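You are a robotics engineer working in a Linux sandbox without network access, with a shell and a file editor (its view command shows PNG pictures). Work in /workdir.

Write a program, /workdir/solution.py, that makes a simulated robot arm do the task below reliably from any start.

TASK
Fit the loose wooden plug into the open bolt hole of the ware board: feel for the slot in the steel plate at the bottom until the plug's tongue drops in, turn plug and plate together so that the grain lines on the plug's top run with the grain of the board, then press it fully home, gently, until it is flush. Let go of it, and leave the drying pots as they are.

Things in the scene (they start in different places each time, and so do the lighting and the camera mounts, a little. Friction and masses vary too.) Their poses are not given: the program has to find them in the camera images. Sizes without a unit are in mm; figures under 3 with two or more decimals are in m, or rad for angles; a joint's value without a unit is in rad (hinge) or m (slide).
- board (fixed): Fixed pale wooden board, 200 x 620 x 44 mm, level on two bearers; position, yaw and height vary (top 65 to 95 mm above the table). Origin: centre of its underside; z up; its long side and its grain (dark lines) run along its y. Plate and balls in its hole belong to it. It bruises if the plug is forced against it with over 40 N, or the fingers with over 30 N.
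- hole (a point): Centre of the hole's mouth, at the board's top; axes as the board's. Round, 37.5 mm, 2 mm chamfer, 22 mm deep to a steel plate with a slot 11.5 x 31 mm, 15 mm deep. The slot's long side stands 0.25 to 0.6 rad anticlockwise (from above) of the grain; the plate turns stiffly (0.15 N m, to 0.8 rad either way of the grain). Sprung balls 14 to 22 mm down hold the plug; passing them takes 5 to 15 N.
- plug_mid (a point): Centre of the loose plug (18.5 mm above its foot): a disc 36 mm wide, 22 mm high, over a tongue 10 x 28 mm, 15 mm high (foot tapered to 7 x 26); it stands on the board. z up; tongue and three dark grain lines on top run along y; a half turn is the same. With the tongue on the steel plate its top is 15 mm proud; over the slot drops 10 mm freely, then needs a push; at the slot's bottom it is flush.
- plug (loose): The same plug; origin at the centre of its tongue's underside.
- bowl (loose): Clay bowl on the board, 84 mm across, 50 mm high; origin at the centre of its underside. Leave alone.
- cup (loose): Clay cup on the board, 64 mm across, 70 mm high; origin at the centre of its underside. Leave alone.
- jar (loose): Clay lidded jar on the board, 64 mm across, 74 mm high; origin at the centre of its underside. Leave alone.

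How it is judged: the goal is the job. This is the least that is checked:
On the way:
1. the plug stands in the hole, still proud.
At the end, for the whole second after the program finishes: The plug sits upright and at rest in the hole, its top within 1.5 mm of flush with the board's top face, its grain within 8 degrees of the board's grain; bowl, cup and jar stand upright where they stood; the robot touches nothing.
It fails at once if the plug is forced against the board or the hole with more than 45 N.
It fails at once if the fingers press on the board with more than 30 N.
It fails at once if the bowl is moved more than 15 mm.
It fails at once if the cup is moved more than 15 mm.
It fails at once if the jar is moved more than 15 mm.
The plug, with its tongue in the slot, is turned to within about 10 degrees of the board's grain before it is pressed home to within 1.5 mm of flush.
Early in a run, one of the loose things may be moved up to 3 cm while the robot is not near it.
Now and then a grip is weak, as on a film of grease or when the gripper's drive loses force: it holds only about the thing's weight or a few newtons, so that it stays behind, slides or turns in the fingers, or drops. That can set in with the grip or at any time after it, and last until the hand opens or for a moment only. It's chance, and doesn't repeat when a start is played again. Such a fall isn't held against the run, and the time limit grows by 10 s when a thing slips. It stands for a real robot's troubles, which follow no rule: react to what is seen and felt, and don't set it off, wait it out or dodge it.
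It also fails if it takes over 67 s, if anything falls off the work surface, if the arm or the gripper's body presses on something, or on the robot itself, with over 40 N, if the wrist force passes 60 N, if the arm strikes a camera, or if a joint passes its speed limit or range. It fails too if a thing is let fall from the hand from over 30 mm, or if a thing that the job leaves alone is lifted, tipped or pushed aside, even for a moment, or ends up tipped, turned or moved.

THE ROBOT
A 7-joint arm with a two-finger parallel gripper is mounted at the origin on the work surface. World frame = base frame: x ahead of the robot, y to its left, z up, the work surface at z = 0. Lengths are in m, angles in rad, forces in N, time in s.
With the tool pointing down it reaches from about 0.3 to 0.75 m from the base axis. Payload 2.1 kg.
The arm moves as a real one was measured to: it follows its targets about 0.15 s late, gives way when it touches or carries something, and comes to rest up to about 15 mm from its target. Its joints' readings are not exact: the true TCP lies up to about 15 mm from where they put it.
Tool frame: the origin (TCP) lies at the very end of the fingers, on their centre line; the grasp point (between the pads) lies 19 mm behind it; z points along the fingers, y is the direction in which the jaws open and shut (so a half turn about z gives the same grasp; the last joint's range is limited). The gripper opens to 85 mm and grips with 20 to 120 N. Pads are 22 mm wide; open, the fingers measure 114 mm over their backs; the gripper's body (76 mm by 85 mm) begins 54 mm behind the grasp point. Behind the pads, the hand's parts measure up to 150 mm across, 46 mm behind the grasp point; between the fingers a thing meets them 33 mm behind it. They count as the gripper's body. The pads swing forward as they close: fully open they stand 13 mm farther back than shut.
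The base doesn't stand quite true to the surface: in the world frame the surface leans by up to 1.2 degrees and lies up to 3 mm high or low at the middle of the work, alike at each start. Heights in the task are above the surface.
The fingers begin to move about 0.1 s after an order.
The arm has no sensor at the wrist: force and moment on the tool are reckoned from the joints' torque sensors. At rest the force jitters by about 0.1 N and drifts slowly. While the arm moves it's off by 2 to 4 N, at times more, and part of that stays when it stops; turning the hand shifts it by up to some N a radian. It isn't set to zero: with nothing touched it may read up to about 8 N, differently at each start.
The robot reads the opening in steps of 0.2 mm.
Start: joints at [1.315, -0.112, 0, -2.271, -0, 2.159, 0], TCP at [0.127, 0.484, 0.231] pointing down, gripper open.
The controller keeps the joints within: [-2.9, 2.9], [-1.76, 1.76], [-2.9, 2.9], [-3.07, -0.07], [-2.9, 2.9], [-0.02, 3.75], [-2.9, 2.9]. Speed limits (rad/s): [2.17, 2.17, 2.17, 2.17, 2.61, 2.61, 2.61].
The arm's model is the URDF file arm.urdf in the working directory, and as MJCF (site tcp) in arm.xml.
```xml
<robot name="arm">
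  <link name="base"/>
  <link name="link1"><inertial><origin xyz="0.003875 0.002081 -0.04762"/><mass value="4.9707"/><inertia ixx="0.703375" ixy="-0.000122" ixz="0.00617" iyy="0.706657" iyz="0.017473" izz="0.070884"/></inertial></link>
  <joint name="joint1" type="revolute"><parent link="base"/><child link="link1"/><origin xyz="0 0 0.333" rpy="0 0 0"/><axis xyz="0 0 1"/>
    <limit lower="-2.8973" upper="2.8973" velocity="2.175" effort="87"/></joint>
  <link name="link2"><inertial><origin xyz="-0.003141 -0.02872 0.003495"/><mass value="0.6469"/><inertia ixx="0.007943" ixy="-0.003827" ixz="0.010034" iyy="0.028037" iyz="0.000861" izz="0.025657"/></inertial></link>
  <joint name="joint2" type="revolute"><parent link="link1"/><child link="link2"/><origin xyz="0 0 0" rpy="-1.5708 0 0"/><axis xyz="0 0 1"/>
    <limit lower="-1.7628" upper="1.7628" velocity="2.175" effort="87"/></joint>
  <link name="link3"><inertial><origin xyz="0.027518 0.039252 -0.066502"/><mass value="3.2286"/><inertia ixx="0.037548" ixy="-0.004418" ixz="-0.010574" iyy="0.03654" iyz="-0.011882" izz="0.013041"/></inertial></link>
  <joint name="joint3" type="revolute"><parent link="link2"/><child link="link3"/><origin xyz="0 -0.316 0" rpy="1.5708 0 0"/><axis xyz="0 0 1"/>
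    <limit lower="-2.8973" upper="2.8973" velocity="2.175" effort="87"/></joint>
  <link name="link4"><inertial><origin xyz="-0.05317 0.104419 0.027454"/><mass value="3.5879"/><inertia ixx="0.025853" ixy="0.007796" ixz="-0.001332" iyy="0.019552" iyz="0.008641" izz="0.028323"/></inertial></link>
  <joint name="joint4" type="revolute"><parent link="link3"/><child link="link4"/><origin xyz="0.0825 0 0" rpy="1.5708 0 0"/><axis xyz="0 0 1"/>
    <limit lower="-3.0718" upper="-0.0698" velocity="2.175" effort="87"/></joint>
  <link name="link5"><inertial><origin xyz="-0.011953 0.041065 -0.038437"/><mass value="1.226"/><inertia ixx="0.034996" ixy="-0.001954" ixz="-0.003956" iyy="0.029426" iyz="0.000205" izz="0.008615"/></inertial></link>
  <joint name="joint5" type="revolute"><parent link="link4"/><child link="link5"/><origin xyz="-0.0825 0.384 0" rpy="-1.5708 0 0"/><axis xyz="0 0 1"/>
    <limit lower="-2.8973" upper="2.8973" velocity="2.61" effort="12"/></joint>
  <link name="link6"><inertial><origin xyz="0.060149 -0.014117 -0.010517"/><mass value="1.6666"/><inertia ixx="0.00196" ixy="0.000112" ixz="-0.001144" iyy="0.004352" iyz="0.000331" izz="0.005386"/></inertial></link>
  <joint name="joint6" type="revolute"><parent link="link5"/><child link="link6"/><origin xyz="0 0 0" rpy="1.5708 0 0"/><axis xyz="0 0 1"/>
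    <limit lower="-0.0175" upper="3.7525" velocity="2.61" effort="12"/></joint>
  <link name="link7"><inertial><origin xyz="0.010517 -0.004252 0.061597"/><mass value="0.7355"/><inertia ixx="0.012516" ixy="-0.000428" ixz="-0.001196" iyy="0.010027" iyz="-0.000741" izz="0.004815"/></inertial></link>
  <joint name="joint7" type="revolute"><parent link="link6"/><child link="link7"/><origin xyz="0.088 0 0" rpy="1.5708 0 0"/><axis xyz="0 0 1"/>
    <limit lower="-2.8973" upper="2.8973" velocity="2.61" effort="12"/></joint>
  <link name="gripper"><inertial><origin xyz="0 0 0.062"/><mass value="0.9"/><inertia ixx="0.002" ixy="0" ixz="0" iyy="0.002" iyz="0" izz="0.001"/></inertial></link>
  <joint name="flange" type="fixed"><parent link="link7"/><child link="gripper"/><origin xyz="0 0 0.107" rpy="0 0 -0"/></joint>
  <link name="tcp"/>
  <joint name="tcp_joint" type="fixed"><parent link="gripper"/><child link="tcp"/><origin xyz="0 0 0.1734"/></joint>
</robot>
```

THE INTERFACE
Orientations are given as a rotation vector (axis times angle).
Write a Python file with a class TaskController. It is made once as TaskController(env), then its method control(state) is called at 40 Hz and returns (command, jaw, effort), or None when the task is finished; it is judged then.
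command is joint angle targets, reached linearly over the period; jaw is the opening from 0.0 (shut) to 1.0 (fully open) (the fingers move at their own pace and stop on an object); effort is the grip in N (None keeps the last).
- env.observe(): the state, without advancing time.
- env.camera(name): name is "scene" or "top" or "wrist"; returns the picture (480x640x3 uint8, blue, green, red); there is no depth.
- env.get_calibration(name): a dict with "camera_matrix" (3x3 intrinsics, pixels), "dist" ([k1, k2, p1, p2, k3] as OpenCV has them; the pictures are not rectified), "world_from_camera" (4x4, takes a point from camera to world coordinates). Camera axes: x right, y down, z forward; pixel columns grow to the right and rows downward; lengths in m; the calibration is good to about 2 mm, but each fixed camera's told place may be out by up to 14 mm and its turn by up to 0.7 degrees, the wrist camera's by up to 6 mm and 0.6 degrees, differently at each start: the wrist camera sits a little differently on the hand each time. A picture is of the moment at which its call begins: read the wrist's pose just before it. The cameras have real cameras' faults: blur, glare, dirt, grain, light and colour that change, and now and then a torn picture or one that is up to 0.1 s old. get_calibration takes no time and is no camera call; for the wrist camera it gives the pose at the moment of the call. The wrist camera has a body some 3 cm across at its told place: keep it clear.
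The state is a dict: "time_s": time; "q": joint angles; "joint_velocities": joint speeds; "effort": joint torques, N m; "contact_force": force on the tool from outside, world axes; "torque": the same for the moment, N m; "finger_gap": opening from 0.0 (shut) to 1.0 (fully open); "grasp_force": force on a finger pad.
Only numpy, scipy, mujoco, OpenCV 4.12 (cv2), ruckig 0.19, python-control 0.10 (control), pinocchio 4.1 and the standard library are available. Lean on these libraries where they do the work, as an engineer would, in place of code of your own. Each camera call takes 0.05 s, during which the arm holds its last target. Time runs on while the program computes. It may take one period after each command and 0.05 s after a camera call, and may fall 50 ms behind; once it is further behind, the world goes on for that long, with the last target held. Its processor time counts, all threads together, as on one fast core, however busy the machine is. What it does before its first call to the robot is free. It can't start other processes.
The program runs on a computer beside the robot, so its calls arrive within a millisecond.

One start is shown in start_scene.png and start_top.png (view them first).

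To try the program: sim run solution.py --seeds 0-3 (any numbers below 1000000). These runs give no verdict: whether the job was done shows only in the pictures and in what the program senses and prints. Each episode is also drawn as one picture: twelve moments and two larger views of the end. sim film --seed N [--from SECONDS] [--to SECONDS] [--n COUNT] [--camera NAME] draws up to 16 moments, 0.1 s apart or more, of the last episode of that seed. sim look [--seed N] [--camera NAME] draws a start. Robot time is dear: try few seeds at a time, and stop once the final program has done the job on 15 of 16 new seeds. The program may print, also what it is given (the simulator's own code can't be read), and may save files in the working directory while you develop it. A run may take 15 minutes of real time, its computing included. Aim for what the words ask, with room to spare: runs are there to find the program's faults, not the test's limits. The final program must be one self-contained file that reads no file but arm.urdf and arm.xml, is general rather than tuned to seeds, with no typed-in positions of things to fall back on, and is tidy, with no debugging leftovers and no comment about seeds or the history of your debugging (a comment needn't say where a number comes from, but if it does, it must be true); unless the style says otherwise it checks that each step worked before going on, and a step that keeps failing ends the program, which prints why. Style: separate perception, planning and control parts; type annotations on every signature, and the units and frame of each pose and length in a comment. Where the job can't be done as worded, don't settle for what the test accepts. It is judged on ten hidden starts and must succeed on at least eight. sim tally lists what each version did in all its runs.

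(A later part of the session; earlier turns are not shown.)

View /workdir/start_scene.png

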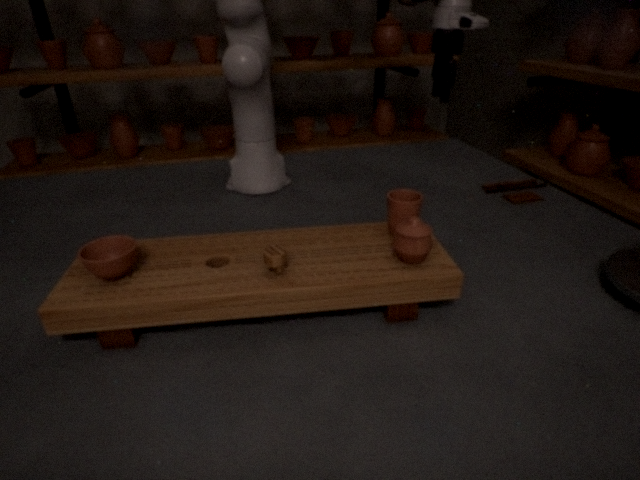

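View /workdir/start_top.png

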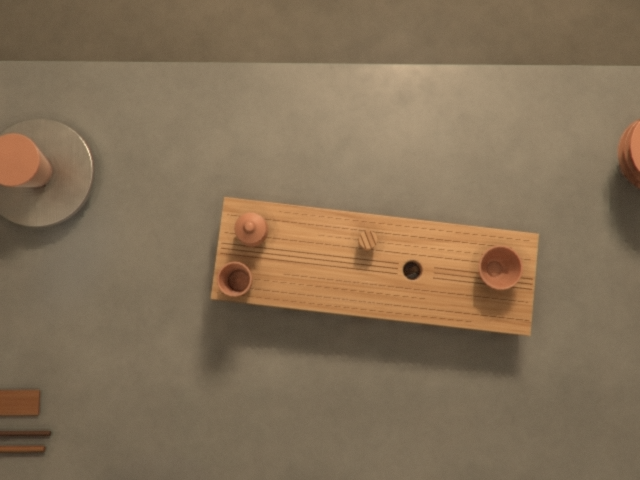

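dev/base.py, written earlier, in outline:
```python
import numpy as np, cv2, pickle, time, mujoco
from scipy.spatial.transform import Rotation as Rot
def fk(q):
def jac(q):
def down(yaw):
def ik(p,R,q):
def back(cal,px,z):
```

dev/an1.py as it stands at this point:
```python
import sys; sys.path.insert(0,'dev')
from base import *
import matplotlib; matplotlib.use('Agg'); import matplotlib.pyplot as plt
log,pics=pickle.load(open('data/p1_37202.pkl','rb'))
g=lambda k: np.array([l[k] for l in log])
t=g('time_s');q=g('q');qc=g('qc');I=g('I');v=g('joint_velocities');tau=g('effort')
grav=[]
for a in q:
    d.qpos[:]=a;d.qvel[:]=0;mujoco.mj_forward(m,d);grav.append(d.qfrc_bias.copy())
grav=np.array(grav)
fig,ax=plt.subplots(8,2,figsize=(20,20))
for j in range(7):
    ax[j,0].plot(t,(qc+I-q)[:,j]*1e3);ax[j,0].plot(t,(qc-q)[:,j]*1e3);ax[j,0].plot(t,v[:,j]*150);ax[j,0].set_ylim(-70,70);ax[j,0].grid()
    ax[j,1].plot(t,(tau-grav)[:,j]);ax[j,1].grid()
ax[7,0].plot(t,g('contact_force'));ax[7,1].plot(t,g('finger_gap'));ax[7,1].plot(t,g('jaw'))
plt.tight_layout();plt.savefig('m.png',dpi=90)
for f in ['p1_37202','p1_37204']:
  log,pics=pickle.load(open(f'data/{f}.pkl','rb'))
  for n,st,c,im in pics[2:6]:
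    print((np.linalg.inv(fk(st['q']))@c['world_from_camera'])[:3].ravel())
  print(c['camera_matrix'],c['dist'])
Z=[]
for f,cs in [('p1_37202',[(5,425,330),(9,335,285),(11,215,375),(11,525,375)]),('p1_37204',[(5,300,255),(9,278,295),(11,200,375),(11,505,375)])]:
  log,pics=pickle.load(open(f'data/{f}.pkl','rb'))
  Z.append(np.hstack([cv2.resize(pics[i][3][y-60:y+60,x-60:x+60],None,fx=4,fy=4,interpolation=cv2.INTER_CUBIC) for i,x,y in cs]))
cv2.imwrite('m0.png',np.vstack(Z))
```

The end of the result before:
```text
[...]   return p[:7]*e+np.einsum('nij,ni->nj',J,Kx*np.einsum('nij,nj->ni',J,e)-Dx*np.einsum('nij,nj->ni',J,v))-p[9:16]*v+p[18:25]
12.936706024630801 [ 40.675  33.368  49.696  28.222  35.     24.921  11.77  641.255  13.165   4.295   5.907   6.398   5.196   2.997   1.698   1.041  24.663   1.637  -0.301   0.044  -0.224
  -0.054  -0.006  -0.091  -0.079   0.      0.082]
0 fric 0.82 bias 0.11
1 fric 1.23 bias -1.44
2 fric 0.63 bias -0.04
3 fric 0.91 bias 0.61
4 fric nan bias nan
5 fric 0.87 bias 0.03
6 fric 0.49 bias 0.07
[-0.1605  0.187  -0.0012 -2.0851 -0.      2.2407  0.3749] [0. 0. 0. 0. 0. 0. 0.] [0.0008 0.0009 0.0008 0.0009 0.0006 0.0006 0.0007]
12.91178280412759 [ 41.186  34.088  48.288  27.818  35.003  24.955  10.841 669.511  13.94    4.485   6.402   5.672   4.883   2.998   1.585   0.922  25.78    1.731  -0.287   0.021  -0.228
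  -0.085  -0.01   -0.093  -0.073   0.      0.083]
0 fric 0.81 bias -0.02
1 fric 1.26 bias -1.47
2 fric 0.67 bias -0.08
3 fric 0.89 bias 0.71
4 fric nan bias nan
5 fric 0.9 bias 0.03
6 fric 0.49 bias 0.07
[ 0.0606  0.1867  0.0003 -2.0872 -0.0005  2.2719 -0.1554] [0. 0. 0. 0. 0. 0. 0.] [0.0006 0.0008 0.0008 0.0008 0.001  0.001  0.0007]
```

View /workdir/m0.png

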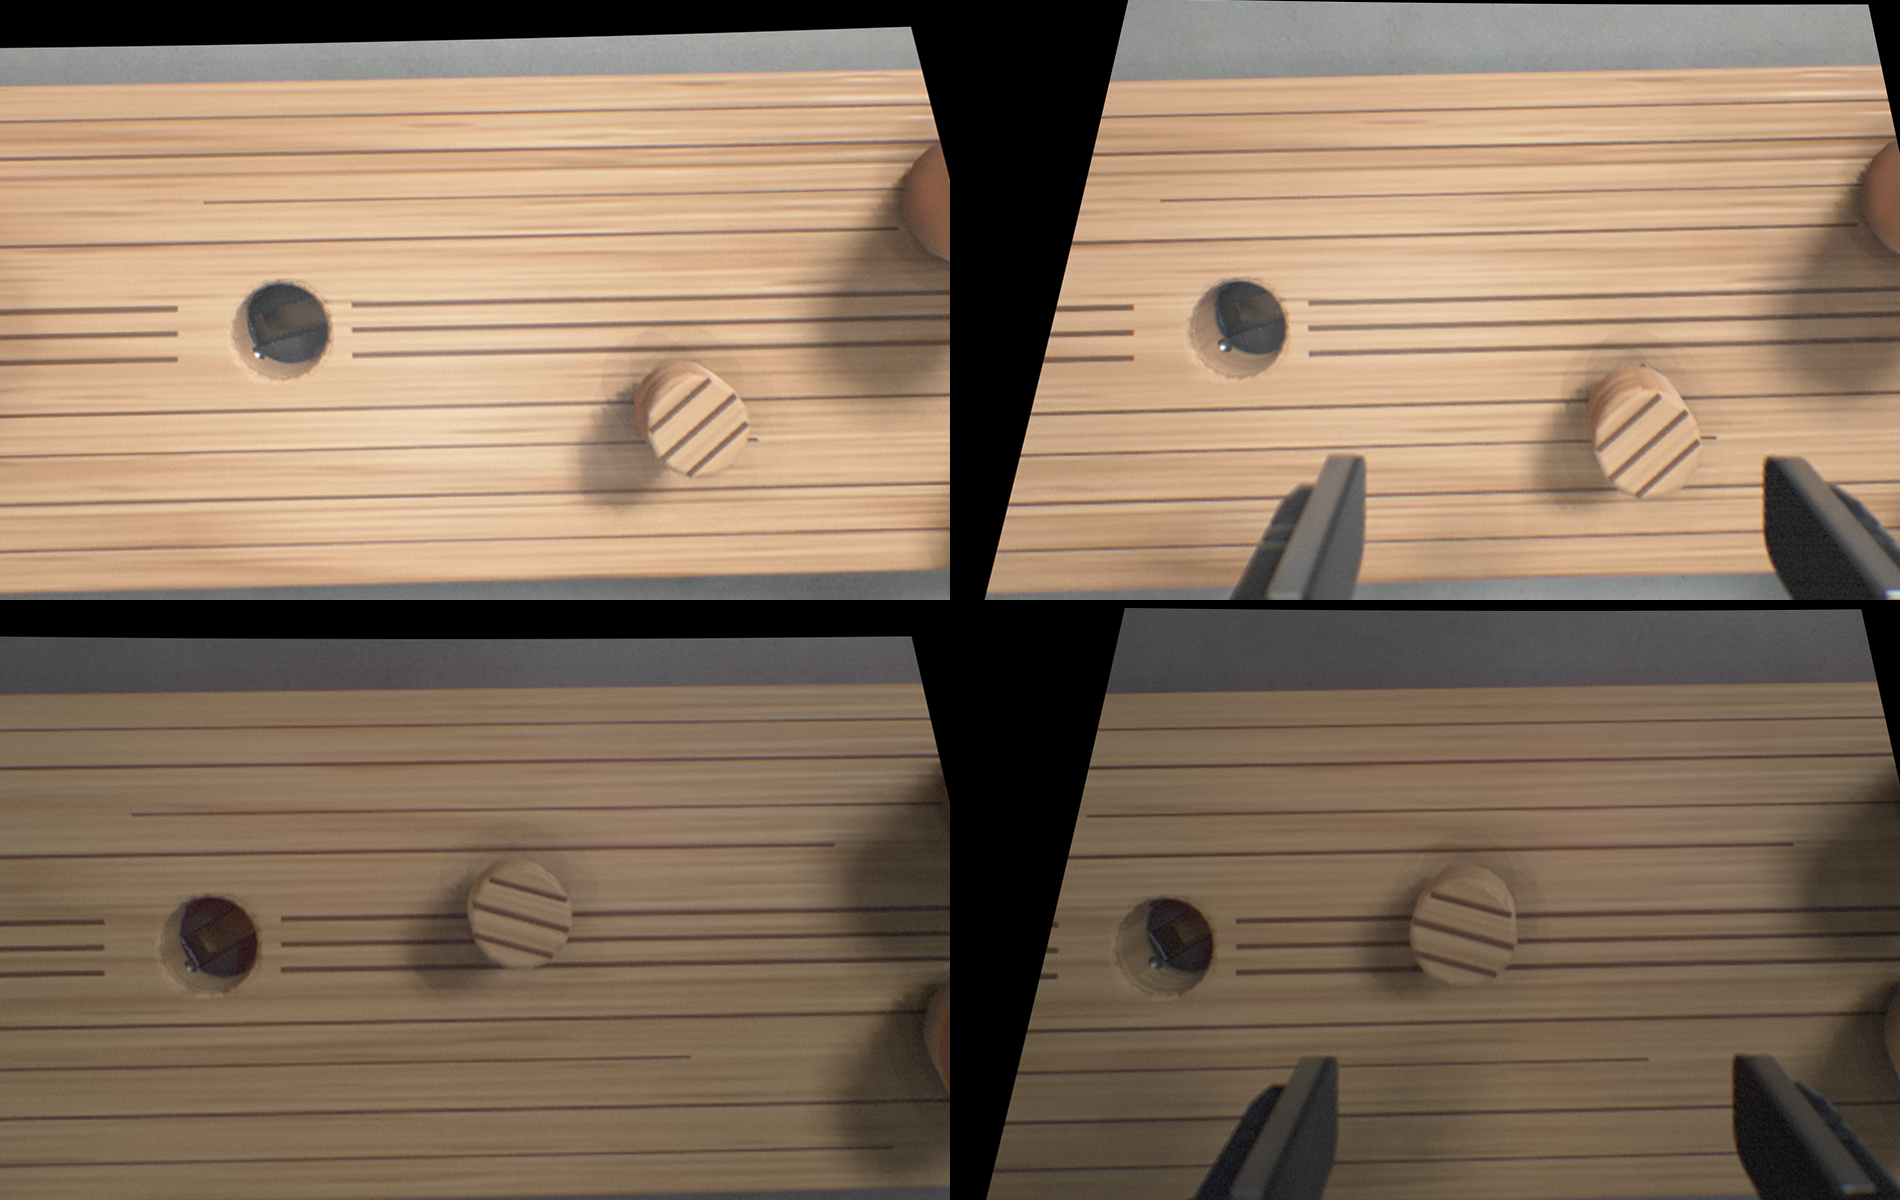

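```bash
cd /workdir; cat > dev/vis.py <<'E'
from base import *
from scipy.optimize import least_squares
from scipy.ndimage import gaussian_filter1d
def pose(p):
    T=np.eye(4);T[:3,:3]=Rot.from_rotvec(p[3:6]).as_matrix();T[:3,3]=p[:3];return T
def tf(T,P): return P@T[:3,:3].T+T[:3,3]
class View:
    def __init__(s,im,c):
        s.im=im;s.K=c['camera_matrix'];s.D=c['dist'];s.T=c['world_from_camera'];s.Ti=np.linalg.inv(s.T)
        f=im.astype(np.float32); s.g=f.mean(2); s.ch=(f[...,2]-f[...,0])/(f.sum(2)+10)*300
    def proj(s,P):
        c=tf(s.Ti,P);n=c[...,:2]/c[...,2:];r=(n**2).sum(-1,keepdims=True);k=s.D
        return n*(1+r*(k[0]+r*(k[1]+r*k[4])))*np.diag(s.K)[:2]+s.K[:2,2]
    def samp(s,ch,P): return cv2.remap(ch,s.proj(P).astype(np.float32),None,cv2.INTER_LINEAR,borderValue=np.nan)
    def find(s,T,P,N,kind,reach,ch=None,sig=.0006):
        step=.0002;o=np.arange(-reach-3*sig,reach+3*sig,step);A=np.cross(N,[0,0,1.])
        pr=np.mean([s.samp(s.g if ch is None else ch,tf(T,(P+A*a)[:,None]+N[:,None]*o[:,None])) for a in (-.0004,0,.0004)],0)
        r=gaussian_filter1d(pr,sig/step,axis=1,order=2 if kind=='ridge' else 1,mode='nearest')
        bad=np.isnan(r).any(1);r=np.nan_to_num(r);k=int(3*sig/step)
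        i=r[:,k:-k].argmax(1)+k;a,b,c=[r[np.arange(len(r)),i+j] for j in(-1,0,1)]
        off=o[i]+step*np.clip(.5*(a-c)/(a-2*b+c-1e-9),-1,1)
        Q=P+N*off[:,None];uv=s.proj(tf(T,Q));t=s.proj(tf(T,Q+A*1e-4))-uv;n=np.c_[t[:,1],-t[:,0]];n/=np.linalg.norm(n,axis=1)[:,None]
        ok=~bad&(b>.35*np.percentile(b[~bad] if (~bad).any() else b,70))&(i>k)&(i<len(o)-k-1)
        return P[ok],uv[ok],n[ok],off[ok]
def line(x,ys): return np.c_[np.full(len(ys),x),ys,0*ys]
def lens(v,T):
    a=np.linspace(0,2*np.pi,60,endpoint=False);U=np.c_[np.cos(a),np.sin(a),0*a];cam=tf(np.linalg.inv(T),v.T[:3,3]);R=.01875
    top=U*R+[0,0,-.002];bot=U*R+[0,0,-.022]
    at=lambda P,z:np.linalg.norm((cam+(P-cam)*((z-cam[2])/(P[:,2]-cam[2]))[:,None])[:,:2],axis=1)
    a=at(top,-.022)<R-.002;b=at(bot,-.002)<R-.002
    return top[a],U[a],bot[b],U[b]
E
cat > dev/an4.py <<'E'
import sys; sys.path.insert(0,'dev')
from vis import *
import matplotlib; matplotlib.use('Agg'); import matplotlib.pyplot as plt
fig,ax=plt.subplots(4,1,figsize=(20,16))
out={}
for k,(f,hpx) in enumerate([('p1_37202',(222,189)),('p1_37204',(183,201))]):
  log,pics=pickle.load(open(f'data/{f}.pkl','rb'))
  ctr,a,_=board(pics[0][3],pics[0][2])
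  T=pose(np.r_[back(pics[3][2],hpx,.075)[0],0,0,a+.02])
  ex=np.array([1.,0,0]);ey=np.array([0,1.,0])
  for i in range(3,12):
    v=View(pics[i][3],pics[i][2]);T0=T.copy()
    for reach in (.005,.004,.002,.0015):
      ys=np.r_[np.arange(-.11,-.046,.003),np.arange(.032,.2,.003)];ya=np.arange(-.14,.2,.003)
      M=[v.find(T,line(x,ys),np.tile(ex,(len(ys),1)),'ridge',reach) for x in(-.01,0,.01)]
      M+=[v.find(T,line(x,ya),np.tile(-ex*np.sign(x),(len(ya),1)),'step',reach,v.ch,.001) for x in(-.1,.1)]
      t,u,b,w=lens(v,T);M+=[v.find(T,t,u,'step',reach),v.find(T,b,w,'step',reach)]
      P,uv,n,_=[np.concatenate(z) for z in zip(*M)]
      r=least_squares(lambda p:np.r_[((v.proj(tf(T@pose(p),P))-uv)*n).sum(1),p[3:]*10],np.zeros(6),loss='cauchy',f_scale=.4,x_scale=.001)
      T=T@pose(r.x)
    ends=[v.find(T,np.array([[x,y,0] for x in(-.01,0,.01)]),np.tile(-ey*np.sign(y),(3,1)),'step',.004)[3].round(5)*1e3 for y in(-.042,.028)]
    print(i,T[:3,3]*1e3,np.degrees(Rot.from_matrix(T[:3,:3]).as_euler('xyz')).round(2),[len(z[0]) for z in M],np.array([np.median(z[3])*1e3 if len(z[3]) else 0 for z in M]).round(2),ends)
    out[f,i]=T.copy()
    if i<6:
      xs=np.arange(-.11,.11,.0002)
      for c,ch in((0,v.g),(1,v.ch)):
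        ax[2*k+c].plot(xs*1e3,np.nanmedian(v.samp(ch,tf(T,np.array([line(x,np.arange(.03,.06,.001)) for x in xs]))),1))
pickle.dump(out,open('data/T.pkl','wb'))
plt.tight_layout();plt.savefig('m.png',dpi=90)
E
python dev/an4.py 2>&1 | grep -v Warn
```

View /workdir/m.png

```text
3 [ 563.1894 -111.2511   76.8031] [ -0.52  -1.35 -21.62] [78, 78, 78, 108, 114, 17, 21] [-0.   -0.05  0.03  0.   -0.01  0.02 -0.19] [array([1.07, 1.04, 0.9 ]), array([-0.15, -0.05, -0.04])]
4 [ 562.7311 -109.8534   75.9269] [ -0.5   -1.24 -21.51] [78, 78, 78, 101, 96, 17, 21] [ 0.01 -0.04 -0.02 -0.01 -0.03  0.02 -0.1 ] [array([1.06, 1.  , 0.94]), array([-0.23, -0.06, -0.1 ])]
5 [ 563.399  -108.3301   77.0207] [ -0.4   -1.04 -21.48] [64, 65, 66, 83, 84, 19, 21] [-0.    0.01 -0.01 -0.    0.01  0.06  0.13] [array([1.42, 1.32, 1.21]), array([-0.47, -0.28, -0.33])]
6 [ 561.4004 -106.107    75.7952] [  0.04  -1.62 -21.54] [56, 56, 56, 55, 68, 10, 22] [ 0.01  0.02  0.    0.01 -0.01  0.06 -0.14] [array([], dtype=float64), array([-0.4 , -0.21, -0.27])]
7 [ 562.5279 -111.7966   76.3661] [ -0.33  -1.02 -21.49] [56, 56, 57, 110, 67, 16, 14] [ 0.04 -0.03 -0.02  0.   -0.01  0.1   0.22] [array([3.01, 1.49]), array([-0.7 , -0.56, -0.59])]
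8 [ 560.7242 -109.2032   75.1388] [ -0.58  -0.9  -21.45] [66, 66, 67, 95, 56, 18, 16] [ 0.01  0.01 -0.01  0.    0.02  0.11  0.07] [array([1.06, 0.96, 0.85]), array([-0.24, -0.02, -0.12])]
9 [ 560.2612 -108.0651   74.9383] [ -0.49  -0.82 -21.37] [58, 58, 59, 84, 34, 18, 17] [-0.01  0.02  0.    0.    0.01  0.1   0.26] [array([1.14, 1.01, 0.99]), array([-0.25, -0.09, -0.15])]
10 [ 560.2299 -108.1049   74.8303] [ -0.53  -1.1  -21.38] [57, 58, 59, 82, 38, 18, 19] [ 0.03  0.02 -0.03  0.    0.01  0.09 -0.05] [array([1.14, 1.  , 1.02]), array([-0.27, -0.12, -0.23])]
11 [ 560.1933 -108.1338   74.723 ] [ -0.5   -0.73 -21.37] [57, 57, 58, 82, 52, 17, 18] [-0.01  0.03  0.02  0.    0.01  0.07  0.14] [array([1.05, 1.03, 0.92]), array([-0.28, -0.14, -0.15])]
3 [607.0578  -1.9864  81.1351] [-0.81 -1.03 21.15] [69, 68, 76, 99, 114, 18, 21] [ 0.03  0.01 -0.07  0.01  0.01 -0.05 -0.04] [array([1.39, 1.32, 1.34]), array([-0.32, -0.35, -0.12])]
4 [606.1608  -1.0425  80.1181] [-0.81 -1.01 21.23] [59, 61, 66, 90, 89, 18, 21] [ 0.01  0.01 -0.01 -0.01  0.01 -0.06 -0.03] [array([1.42, 1.43, 1.22]), array([-0.43, -0.38, -0.18])]
5 [606.0157   0.9709  81.1128] [-0.73 -1.15 21.27] [44, 45, 49, 74, 73, 19, 20] [-0.    0.   -0.01 -0.   -0.02 -0.01  0.1 ] [array([], dtype=float64), array([-0.46, -0.55, -0.35])]
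6 [607.0851   4.1579  79.7365] [-0.32 -1.16 21.2 ] [44, 47, 56, 49, 53, 16, 15] [ 0.02  0.   -0.   -0.   -0.01  0.03  0.13] [array([], dtype=float64), array([-0.53, -0.57, -0.41])]
7 [607.6807  11.5656  84.7263] [-0.93  2.51 21.19] [45, 51, 13, 53, 23, 7, 5] [ 0.02 -0.04  1.01 -0.01 -0.04 -0.6  -0.13] [array([], dtype=float64), array([ 1.36,  2.32, -3.4 ])]
8 [606.4626  10.7145  85.174 ] [-0.63  1.89 21.36] [55, 61, 39, 77, 44, 11, 6] [ 0.   -0.04  0.44  0.1  -0.09 -0.27 -0.33] [array([-0.69,  2.57,  0.64]), array([-2.32, -2.75, -1.73])]
9 [606.0585  10.108   83.9614] [-0.58  2.1  21.45] [47, 51, 37, 60, 0, 7, 8] [-0.01 -0.02  0.24  0.03  0.    0.24 -0.32] [array([-1.22,  1.96,  0.76]), array([ 2.13,  2.24, -0.98])]
10 [605.8836  10.2123  84.3923] [-0.8   1.8  21.33] [49, 52, 38, 29, 0, 8, 15] [-0.05  0.    0.22 -0.01  0.    0.04 -0.23] [array([-0.06, -2.3 , -0.97]), array([0.02])]
11 [606.2368  10.1323  83.6853] [-0.47  1.57 21.52] [45, 51, 40, 67, 0, 7, 11] [-0.   -0.04  0.33  0.01  0.    0.2  -0.38] [array([2.05]), array([-2.3 ,  1.29])]
```

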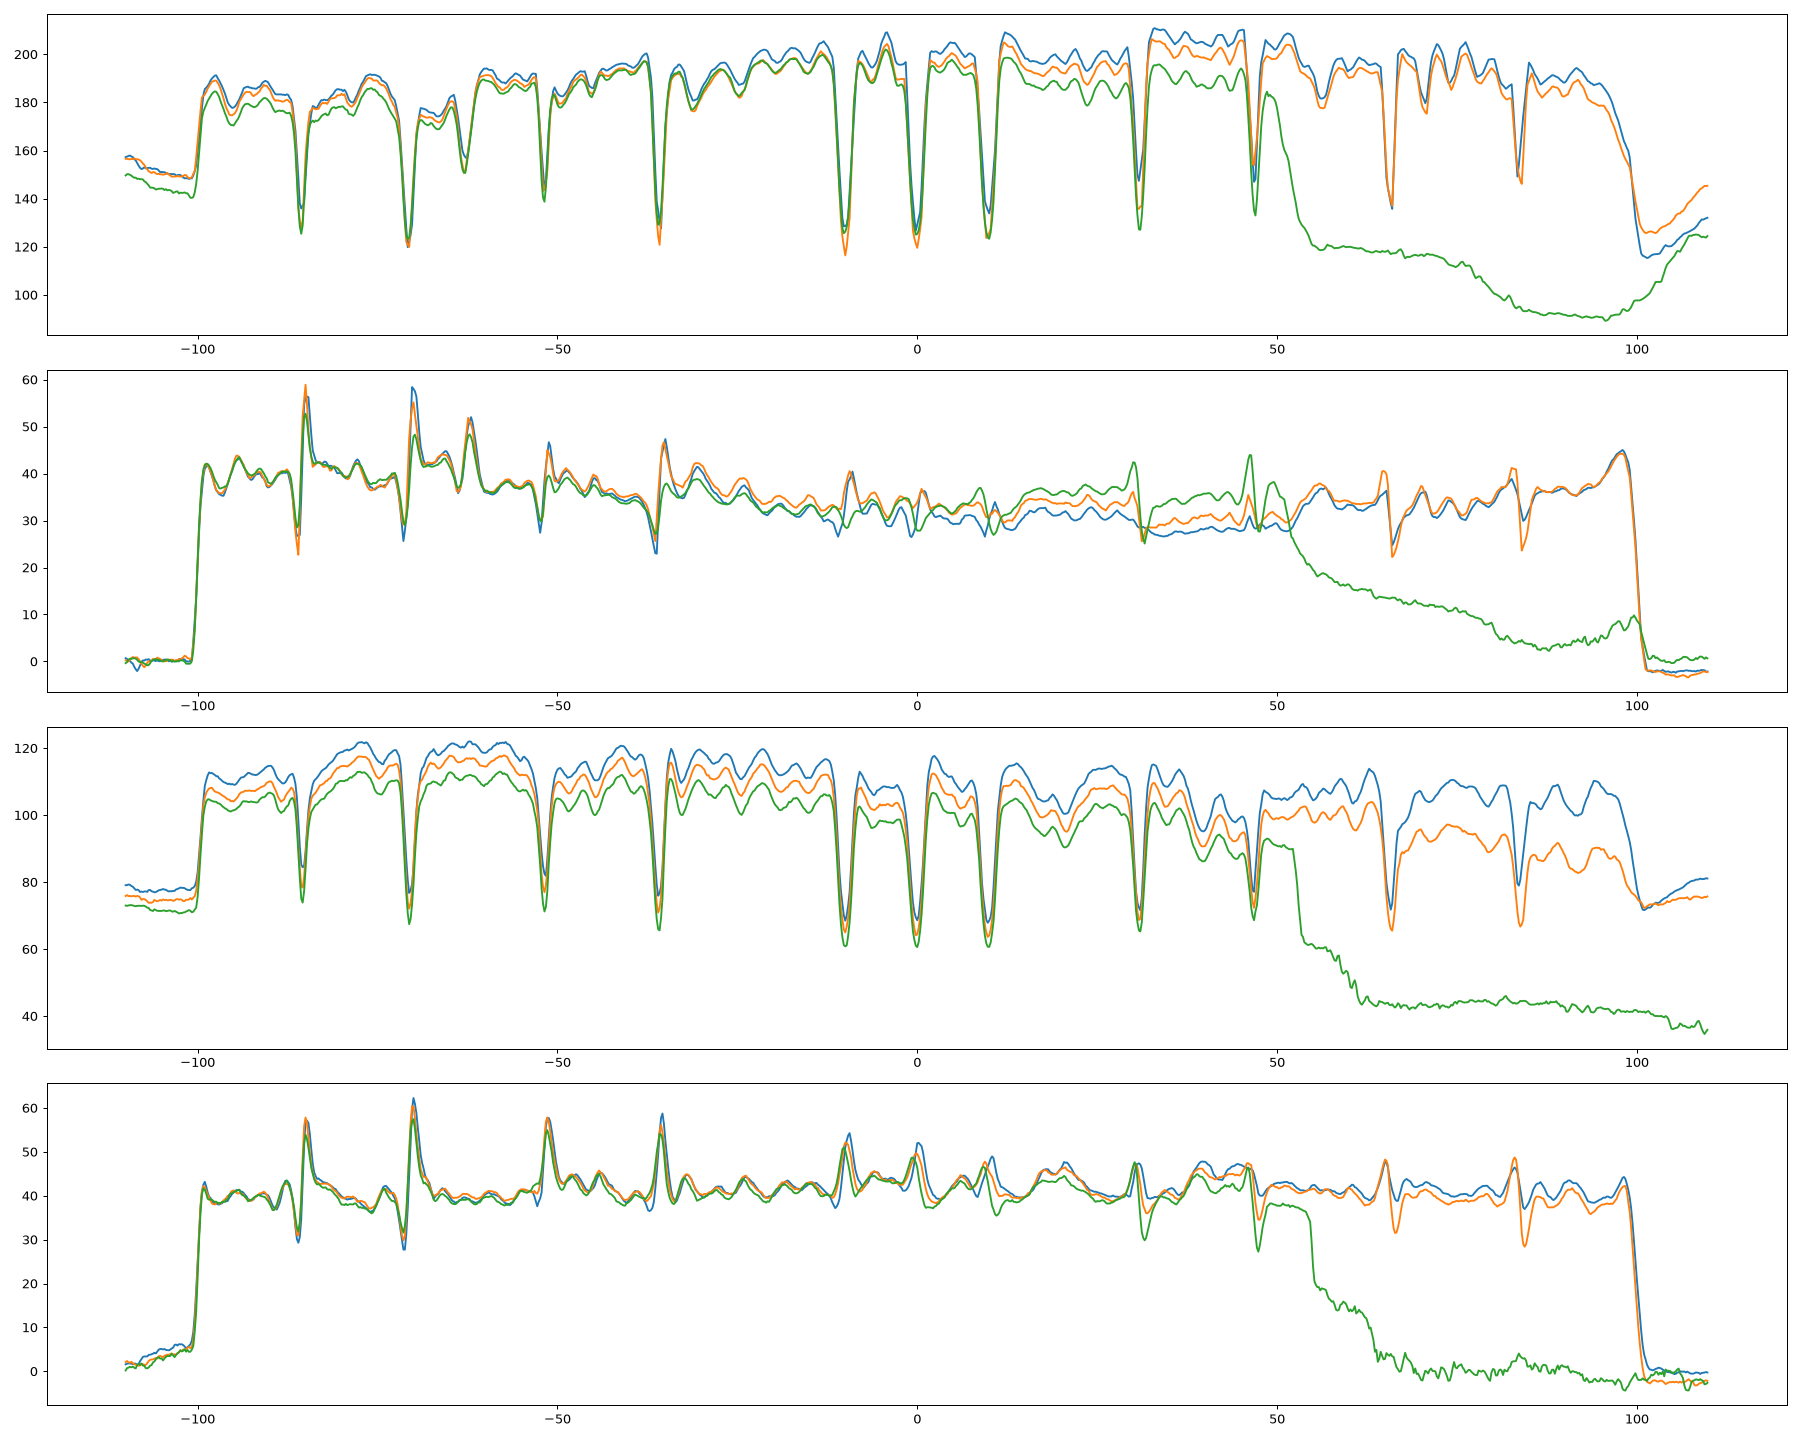

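```bash
cd /workdir; cat > dev/an5.py <<'E'
import sys; sys.path.insert(0,'dev')
from vis import *
Ts=pickle.load(open('data/T.pkl','rb'))
Z=[]
for f,idx,ppx,pa in [('p1_37202',range(3,12),(424,332),.65),('p1_37204',range(3,7),(299,259),-.2)]:
  log,pics=pickle.load(open(f'data/{f}.pkl','rb'))
  F=[fk(pics[i][1]['q']) for i in idx];C=[pics[i][2]['world_from_camera'] for i in idx];X=np.linalg.inv(F[0])@C[0]
  CB=[np.linalg.inv(c)@Ts[f,i] for c,i in zip(C,idx)]
  def res(p):
    o=[]
    for Fi,cb in zip(F,CB):
      E=np.linalg.inv(Ts[f,3]@pose(p[6:]))@Fi@pose(p[:6])@X@cb
      o+=[E[:3,3]*1e3,Rot.from_matrix(E[:3,:3]).as_rotvec()*100]
    return np.r_[np.concatenate(o),p[:3]*100,p[3:6]*50]
  r=least_squares(res,np.zeros(12),x_scale=.001);print('mount',r.x[:3]*1e3,np.degrees(r.x[3:6]));print(r.fun[:-6].reshape(-1,6).round(2))
  # fingers in the tool frame, on the plane x=-11
  row=[]
  for i in (11,8,9,10):
    v=View(pics[i][3],dict(pics[i][2],world_from_camera=pose(r.x[:6])@X))
    zz,yy=np.meshgrid(np.arange(.005,-.035,-.000125),np.arange(-.06,.06,.000125),indexing='ij')
    im=cv2.remap(v.im,v.proj(np.stack([0*zz-.011,yy,zz],-1)).astype(np.float32),None,cv2.INTER_CUBIC)
    g=pics[i][1]['finger_gap']*.085/2
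    for y in(-g,g,0): cv2.line(im,(int((y+.06)/.000125),0),(int((y+.06)/.000125),400),(0,255,0),1)
    for z in(0,-.013): cv2.line(im,(0,int((.005-z)/.000125)),(999,int((.005-z)/.000125)),(0,255,0),1)
    row.append(im)
  if f=='p1_37202': Z+=[np.hstack(row[:2]),np.hstack(row[2:])]
  # plug
  row=[]
  for i in (5,4,6):
    v=View(pics[i][3],pics[i][2]);B=Ts[f,i]
    if i==5:
      p=tf(np.linalg.inv(B),back(pics[i][2],ppx,B[2,3]+.037)[0]);x=np.r_[p[:2],pa]
    for reach in(.004,.002,.002):
      mk=lambda x:B@pose(np.r_[x[:2],.037,0,0,x[2]])
      T=mk(x);ys=np.arange(-.011,.0111,.001)
      M=[v.find(T,line(xx,ys),np.tile([1.,0,0],(len(ys),1)),'ridge',reach) for xx in(-.01,0,.01)]
      M+=[v.find(T,np.array([[-.01,.0135*s,0],[0,.0165*s,0],[.01,.0135*s,0]]),np.tile([0,1.*s,0],(3,1)),'step',reach,sig=.0004) for s in(-1,1)]
      P,uv,n,_=[np.concatenate(z) for z in zip(*M)]
      x=least_squares(lambda x:((v.proj(tf(mk(x),P))-uv)*n).sum(1),x,loss='soft_l1',x_scale=.001).x
    print(i,x*1e3,[np.median(z[3]*1e3).round(2) for z in M[:3]],[(z[3]*1e3).round(2) for z in M[3:]])
    xx,yy=np.meshgrid(np.arange(-.02,.02,.000125),np.arange(-.02,.02,.000125),indexing='ij')
    im=cv2.remap(v.im,v.proj(tf(mk(x),np.stack([xx,yy,0*xx],-1))).astype(np.float32),None,cv2.INTER_CUBIC);cv2.circle(im,(160,160),144,(0,255,0));row.append(im)
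  Z.append(np.hstack(row+row))
cv2.imwrite('m0.png',np.vstack(Z))
E
python dev/an5.py 2>&1 | grep -v Warn
```

View /workdir/m0.png

```text
mount [-2.4734  2.4984 -0.8629] [ 0.6589 -0.3165  1.4251]
[[ 1.15 -0.42  0.7  -0.02 -0.36 -0.25]
 [ 0.55 -0.04  0.05 -0.08 -0.21 -0.11]
 [-0.38  1.11  0.44  0.17  0.13 -0.03]
 [-0.5   0.56  0.35 -0.06 -0.15 -0.12]
 [ 0.24  0.67 -0.04  0.21 -1.04 -0.05]
 [ 0.22 -0.82 -0.19 -0.14  0.39  0.05]
 [-0.44 -0.37 -0.34 -0.01  0.51  0.17]
 [-0.44 -0.34 -0.44 -0.07  0.03  0.16]
 [-0.41 -0.35 -0.52 -0.01  0.69  0.18]]
5 [ 27.6188 152.9685 691.5844] [np.float64(0.05), np.float64(-0.04), np.float64(-0.01)] [array([0.27, 0.61, 0.61]), array([0.44, 0.62, 0.21])]
4 [ 27.6291 152.7982 688.3824] [np.float64(0.05), np.float64(-0.03), np.float64(-0.02)] [array([0.17, 0.62, 0.51]), array([0.39, 0.43, 0.23])]
6 [ 27.6624 153.224  689.713 ] [np.float64(0.05), np.float64(-0.02), np.float64(-0.02)] [array([0.36, 0.81]), array([0.22, 0.54, 0.22])]
mount [-1.8759 -2.875  -0.8924] [ 0.6538 -0.3305  0.6621]
[[ 0.07 -0.89  0.48  0.02 -0.07 -0.09]
 [-0.18 -0.36 -0.39 -0.03 -0.03  0.  ]
 [ 0.09  1.23 -0.01  0.15 -0.3   0.1 ]
 [ 0.02  0.02 -0.08 -0.14  0.4  -0.01]]
5 [ -17.0727  119.1322 -271.0284] [np.float64(0.05), np.float64(0.04), np.float64(-0.07)] [array([0.23]), array([0.25, 0.7 , 0.48])]
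4 [ -17.1831  118.8161 -273.3977] [np.float64(0.04), np.float64(0.01), np.float64(-0.06)] [array([0.4, 0.8]), array([0.12, 0.44, 0.42])]
6 [ -17.1466  118.9727 -270.7727] [np.float64(0.05), np.float64(0.03), np.float64(-0.04)] [array([0.25, 0.51, 0.91]), array([0.44, 0.78, 0.66])]
```

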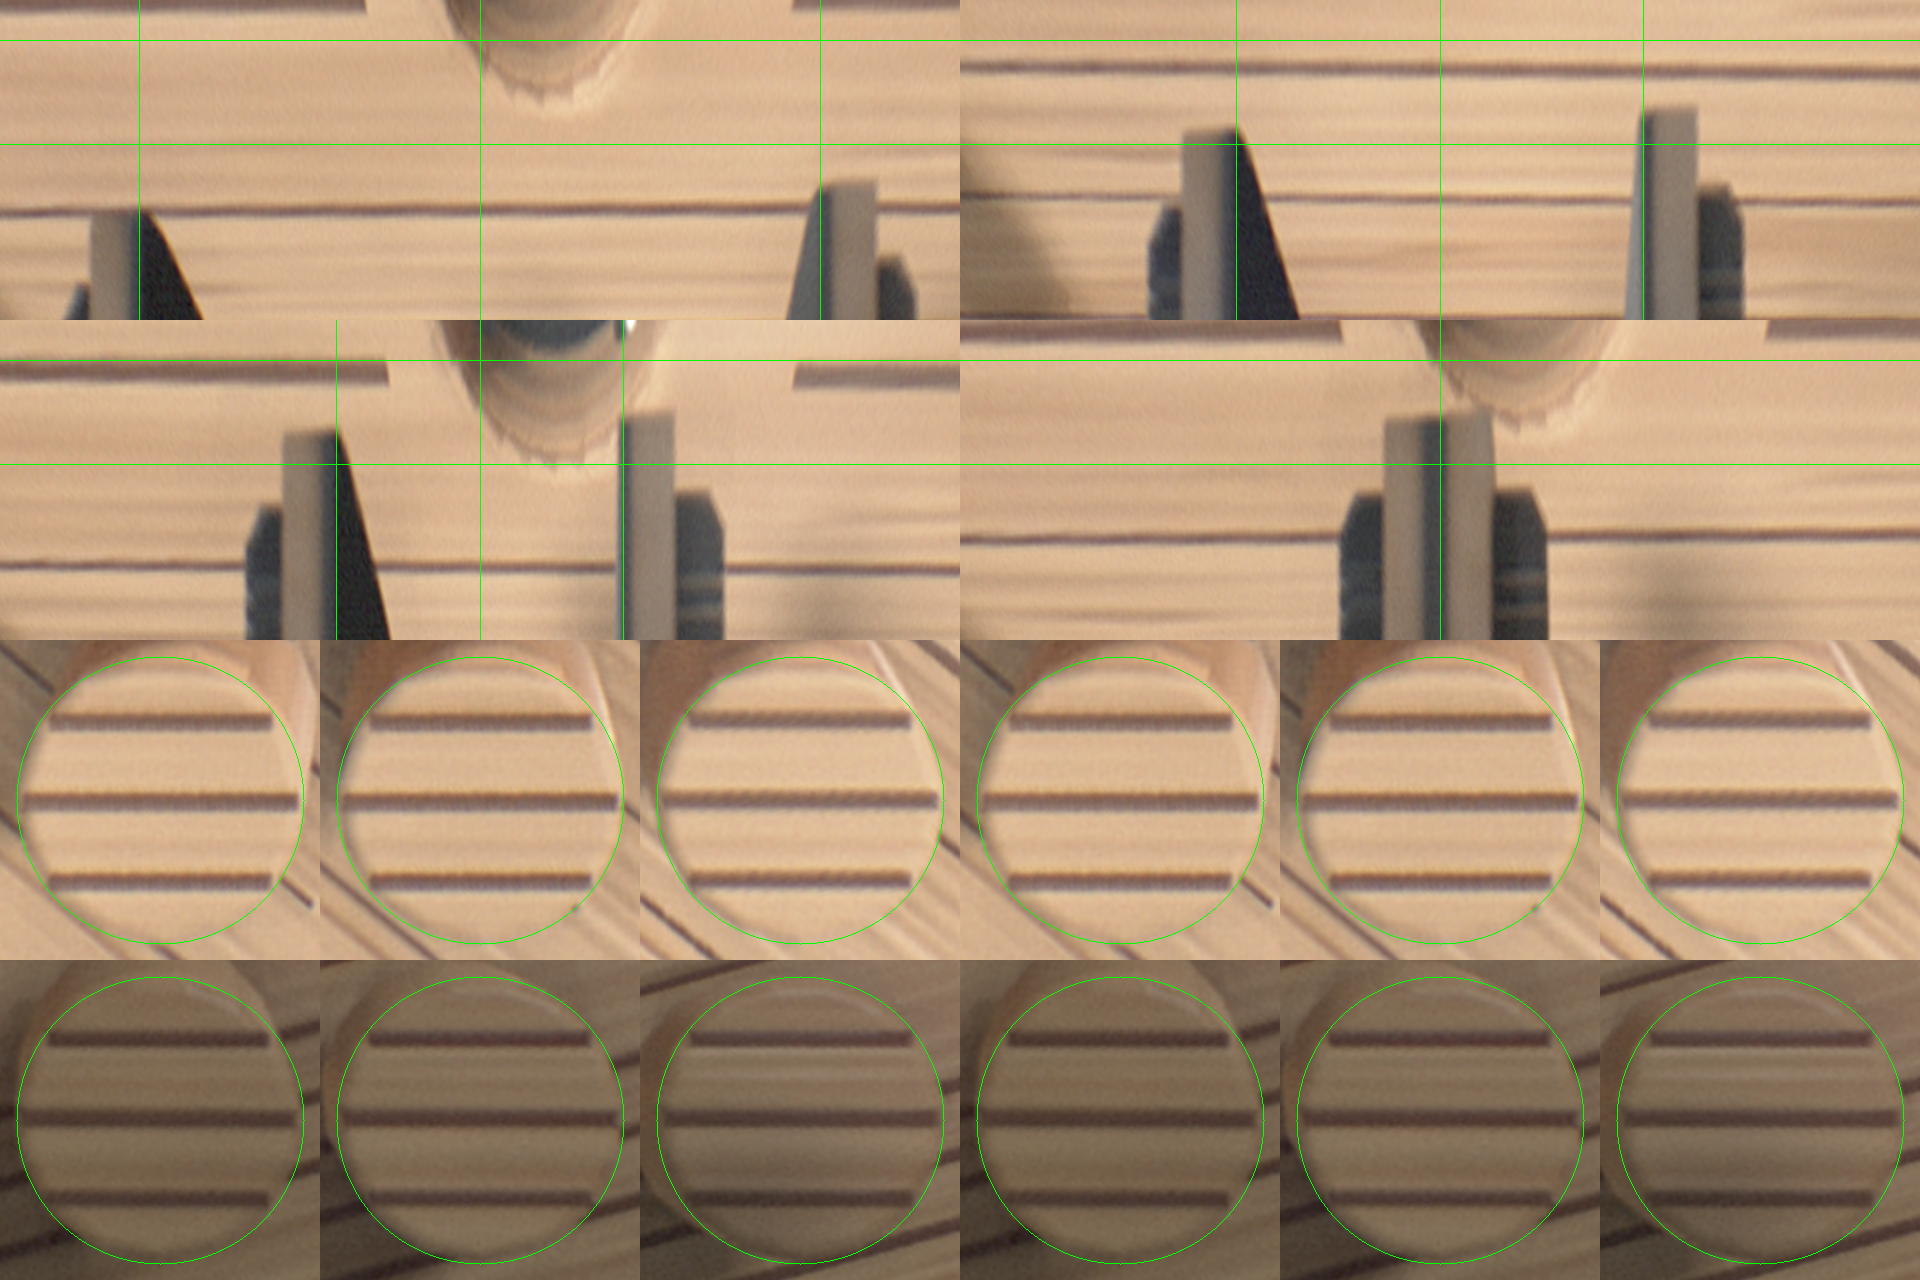

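```bash
cd /workdir; cat > dev/sur.py <<'E'
"""Offline surrogate of the identified arm."""
import numpy as np, mujoco
from collections import deque
class Sur:
    def __init__(s,q0,rng,spread=.15):
        s.m=mujoco.MjModel.from_xml_path('arm.xml');s.m.opt.timestep=.001;s.m.opt.gravity[:]=0;s.m.opt.noslip_iterations=5
        s.m.dof_frictionloss[:]=np.array([.82,1.25,.66,.9,1.0,.88,.49])*(1+spread*rng.uniform(-1,1,7))
        s.m.dof_solimp[:,:2]=.9999;s.m.dof_solref[:,0]=.003
        s.d=mujoco.MjData(s.m);s.d.qpos[:]=q0;s.u=q0.copy();s.buf=deque([q0.copy()]*82);s.b=np.array([0,-1.45,0,.65,0,0,.05])+rng.normal(0,.15,7)*[1,2,1,2,.3,.3,.2];s.t=0
        s.kx=rng.uniform(640,750);mujoco.mj_forward(s.m,s.d)
    def state(s): return dict(time_s=s.t,q=s.d.qpos.copy(),joint_velocities=s.d.qvel+np.random.normal(0,.0008,7),contact_force=np.zeros(3),torque=np.zeros(3),finger_gap=1.,grasp_force=0.)
    def step(s,u):
        J=np.zeros((6,7));d=s.d
        for i in range(25):
            s.buf.append(s.u+(u-s.u)*(i+1)/25);e=s.buf.popleft()-d.qpos
            mujoco.mj_jacBody(s.m,d,J[:3],J[3:],8)
            d.qfrc_applied[:]=np.array([40,32,50,26,35,25,10])*e-np.array([4,6,5,5,3,2,1])*d.qvel+J.T@(np.r_[[s.kx]*3,[14]*3]*(J@e)-np.r_[[30]*3,[1.8]*3]*(J@d.qvel))-s.b
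            mujoco.mj_step(s.m,d)
        s.u=u.copy();s.t+=.025
E
cat > dev/ct.py <<'E'
import sys; sys.path.insert(0,'dev')
from base import *
from sur import *
import matplotlib; matplotlib.use('Agg'); import matplotlib.pyplot as plt
KQ=np.diag([40,32,50,26,35,25,10.]);DQ=np.diag([4,6,5,5,3,2,1.]);KX=np.diag([700]*3+[14]*3);DX=np.diag([30]*3+[1.8]*3)
FR=np.array([.82,1.25,.66,.9,1.0,.88,.49])
def trial(seed,e0,ki,fs,v0,tau,plot=None):
    rng=np.random.default_rng(seed)
    p=np.array([.58,.05,.2]);q=ik(p,down(0),np.array([0,.2,0,-2.1,0,2.3,0]));S=Sur(q,rng)
    hist=deque([(q.copy(),np.zeros(7))]*5,maxlen=5);b=np.array([0,-1.45,0,.65,0,0,.05]);qp=q.copy();vp=np.zeros(7);yaw=0;L=[];F=[];Tr=[]
    for dp,dy,T in [((0.02,.04,-.06),.9,1.2),((.002,-.001,-.03),0,.8),((.001,.001,0),0,.3),((0,0,.005),0,.4),((-.03,-.12,0),-.5,1.8),((-.001,.0015,0),0,.3),((0,0,-.025),0,1.5),((0,0,0),-.6,2)]:
        n=int(T*40)
        for i in range(1,n+33):
            u=min(i/n,1);u=10*u**3-15*u**4+6*u**5
            qr=ik(p+np.array(dp)*u,down(yaw+dy*u),qp);v=(qr-qp)*40;a=(v-vp)*40;qp,vp=qr,v
            st=S.state();qd=hist[0][0]*.7+hist[1][0]*.3;hist.append((qr,v));e=qd-st['q']
            d.qpos[:]=qr;mujoco.mj_forward(m,d);J=np.zeros((6,7));mujoco.mj_jacBody(m,d,J[:3],J[3:],8);Ma=np.zeros(7);mujoco.mj_mulM(m,d,Ma,a)
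            K=KQ+J.T@KX@J;D=DQ+J.T@DX@J
            s=np.clip((v+e/tau)/v0,-1,1)
            b=b+ki*.025*FR*np.clip(e/e0,-1,1)
            S.step(qr+np.linalg.solve(K,Ma+D@v+fs*FR*s+b))
            A=fk(S.d.qpos);B=fk(hist[0][0]*.7+hist[1][0]*.3);er=np.r_[(A-B)[:3,3]*1e3,np.degrees(Rot.from_matrix(A[:3,:3]@B[:3,:3].T).as_rotvec())]
            L.append(er)
            if i>n+14:F.append(er)
            else:Tr.append(er)
        p=p+dp;yaw+=dy
    if plot is not None: plot.plot(np.arange(len(L))/40,L);plot.grid();plot.set_ylim(-2,2)
    return np.array(F),np.array(Tr)
if __name__=='__main__':
  from multiprocessing import Pool
  import itertools
  def go(c):
    R=[trial(s,*c) for s in range(4)];F=np.vstack([r[0] for r in R]);T=np.vstack([r[1] for r in R])
    n=lambda X:np.linalg.norm(X[:,:3],axis=1)
    return c,np.sqrt((n(F)**2).mean()).round(2),n(F).max().round(2),np.sqrt((n(T)**2).mean()).round(2),n(T).max().round(2),abs(F[:,3:]).max().round(2)
  import multiprocessing as mp
  for r in sorted(mp.get_context('fork').Pool(4).map(go,list(itertools.product([.002],[0,.5,1.5],[.7,.85,1],[.002,.006],[.15,.5]))),key=lambda r:r[1]): print(r[0],*r[1:])
E
time OMP_NUM_THREADS=1 python dev/ct.py
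```

```text
(0.002, 0.5, 1, 0.002, 0.15) 0.31 0.9 0.72 2.1 0.34
(0.002, 0.5, 0.85, 0.002, 0.15) 0.43 1.16 0.68 1.94 0.4
(0.002, 0.5, 1, 0.002, 0.5) 0.43 1.13 0.75 2.37 0.34
(0.002, 0.5, 1, 0.006, 0.15) 0.43 1.21 0.77 2.5 0.34
(0.002, 0.5, 0.85, 0.002, 0.5) 0.47 1.25 0.81 2.52 0.4
(0.002, 0.5, 0.85, 0.006, 0.15) 0.47 1.25 0.81 2.3 0.4
(0.002, 0, 1, 0.002, 0.5) 0.48 0.9 0.97 2.72 0.15
(0.002, 0, 1, 0.006, 0.15) 0.48 0.94 0.94 2.77 0.17
(0.002, 0, 1, 0.002, 0.15) 0.49 0.94 0.94 2.72 0.18
(0.002, 1.5, 1, 0.002, 0.5) 0.59 1.45 0.97 2.78 0.37
(0.002, 1.5, 1, 0.006, 0.15) 0.63 1.35 0.95 2.51 0.37
(0.002, 1.5, 0.85, 0.002, 0.5) 0.64 1.54 0.95 3.11 0.39
(0.002, 0, 1, 0.006, 0.5) 0.65 1.21 1.02 2.77 0.16
(0.002, 0.5, 1, 0.006, 0.5) 0.65 1.48 1.02 2.86 0.34
(0.002, 1.5, 0.85, 0.006, 0.15) 0.65 1.96 0.97 2.58 0.39
(0.002, 0.5, 0.7, 0.002, 0.15) 0.67 2.01 1.04 3.07 0.47
(0.002, 1.5, 1, 0.002, 0.15) 0.69 1.72 1.0 2.83 0.37
(0.002, 1.5, 0.85, 0.002, 0.15) 0.71 1.58 1.01 2.9 0.39
(0.002, 1.5, 1, 0.006, 0.5) 0.72 3.46 1.22 3.72 0.37
(0.002, 1.5, 0.7, 0.006, 0.15) 0.73 1.93 1.16 4.13 0.4
(0.002, 1.5, 0.85, 0.006, 0.5) 0.73 1.84 1.21 4.29 0.39
(0.002, 1.5, 0.7, 0.002, 0.15) 0.76 1.66 1.21 4.82 0.4
(0.002, 1.5, 0.7, 0.002, 0.5) 0.77 2.24 1.17 4.91 0.45
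(0.002, 0.5, 0.7, 0.006, 0.15) 0.83 2.75 1.16 3.3 0.47
(0.002, 0.5, 0.85, 0.006, 0.5) 0.84 1.87 1.05 3.14 0.43
(0.002, 1.5, 0.7, 0.006, 0.5) 0.84 2.8 1.25 3.8 0.41
(0.002, 0.5, 0.7, 0.002, 0.5) 0.88 2.88 1.22 3.37 0.47
(0.002, 0, 0.85, 0.002, 0.15) 1.04 1.84 1.14 2.27 0.31
(0.002, 0, 0.85, 0.006, 0.15) 1.05 1.85 1.15 2.27 0.32
(0.002, 0, 0.85, 0.006, 0.5) 1.05 1.99 1.14 2.26 0.33
(0.002, 0, 0.85, 0.002, 0.5) 1.07 2.05 1.17 2.34 0.3
(0.002, 0.5, 0.7, 0.006, 0.5) 1.23 3.03 1.45 3.76 0.56
(0.002, 0, 0.7, 0.006, 0.15) 1.62 3.06 1.62 3.1 0.43
(0.002, 0, 0.7, 0.002, 0.15) 1.63 3.06 1.63 3.1 0.43
(0.002, 0, 0.7, 0.002, 0.5) 1.63 3.06 1.63 3.1 0.43
(0.002, 0, 0.7, 0.006, 0.5) 1.64 3.06 1.64 3.1 0.43

real	0m23.670s
user	1m31.107s
sys	0m0.128s
```

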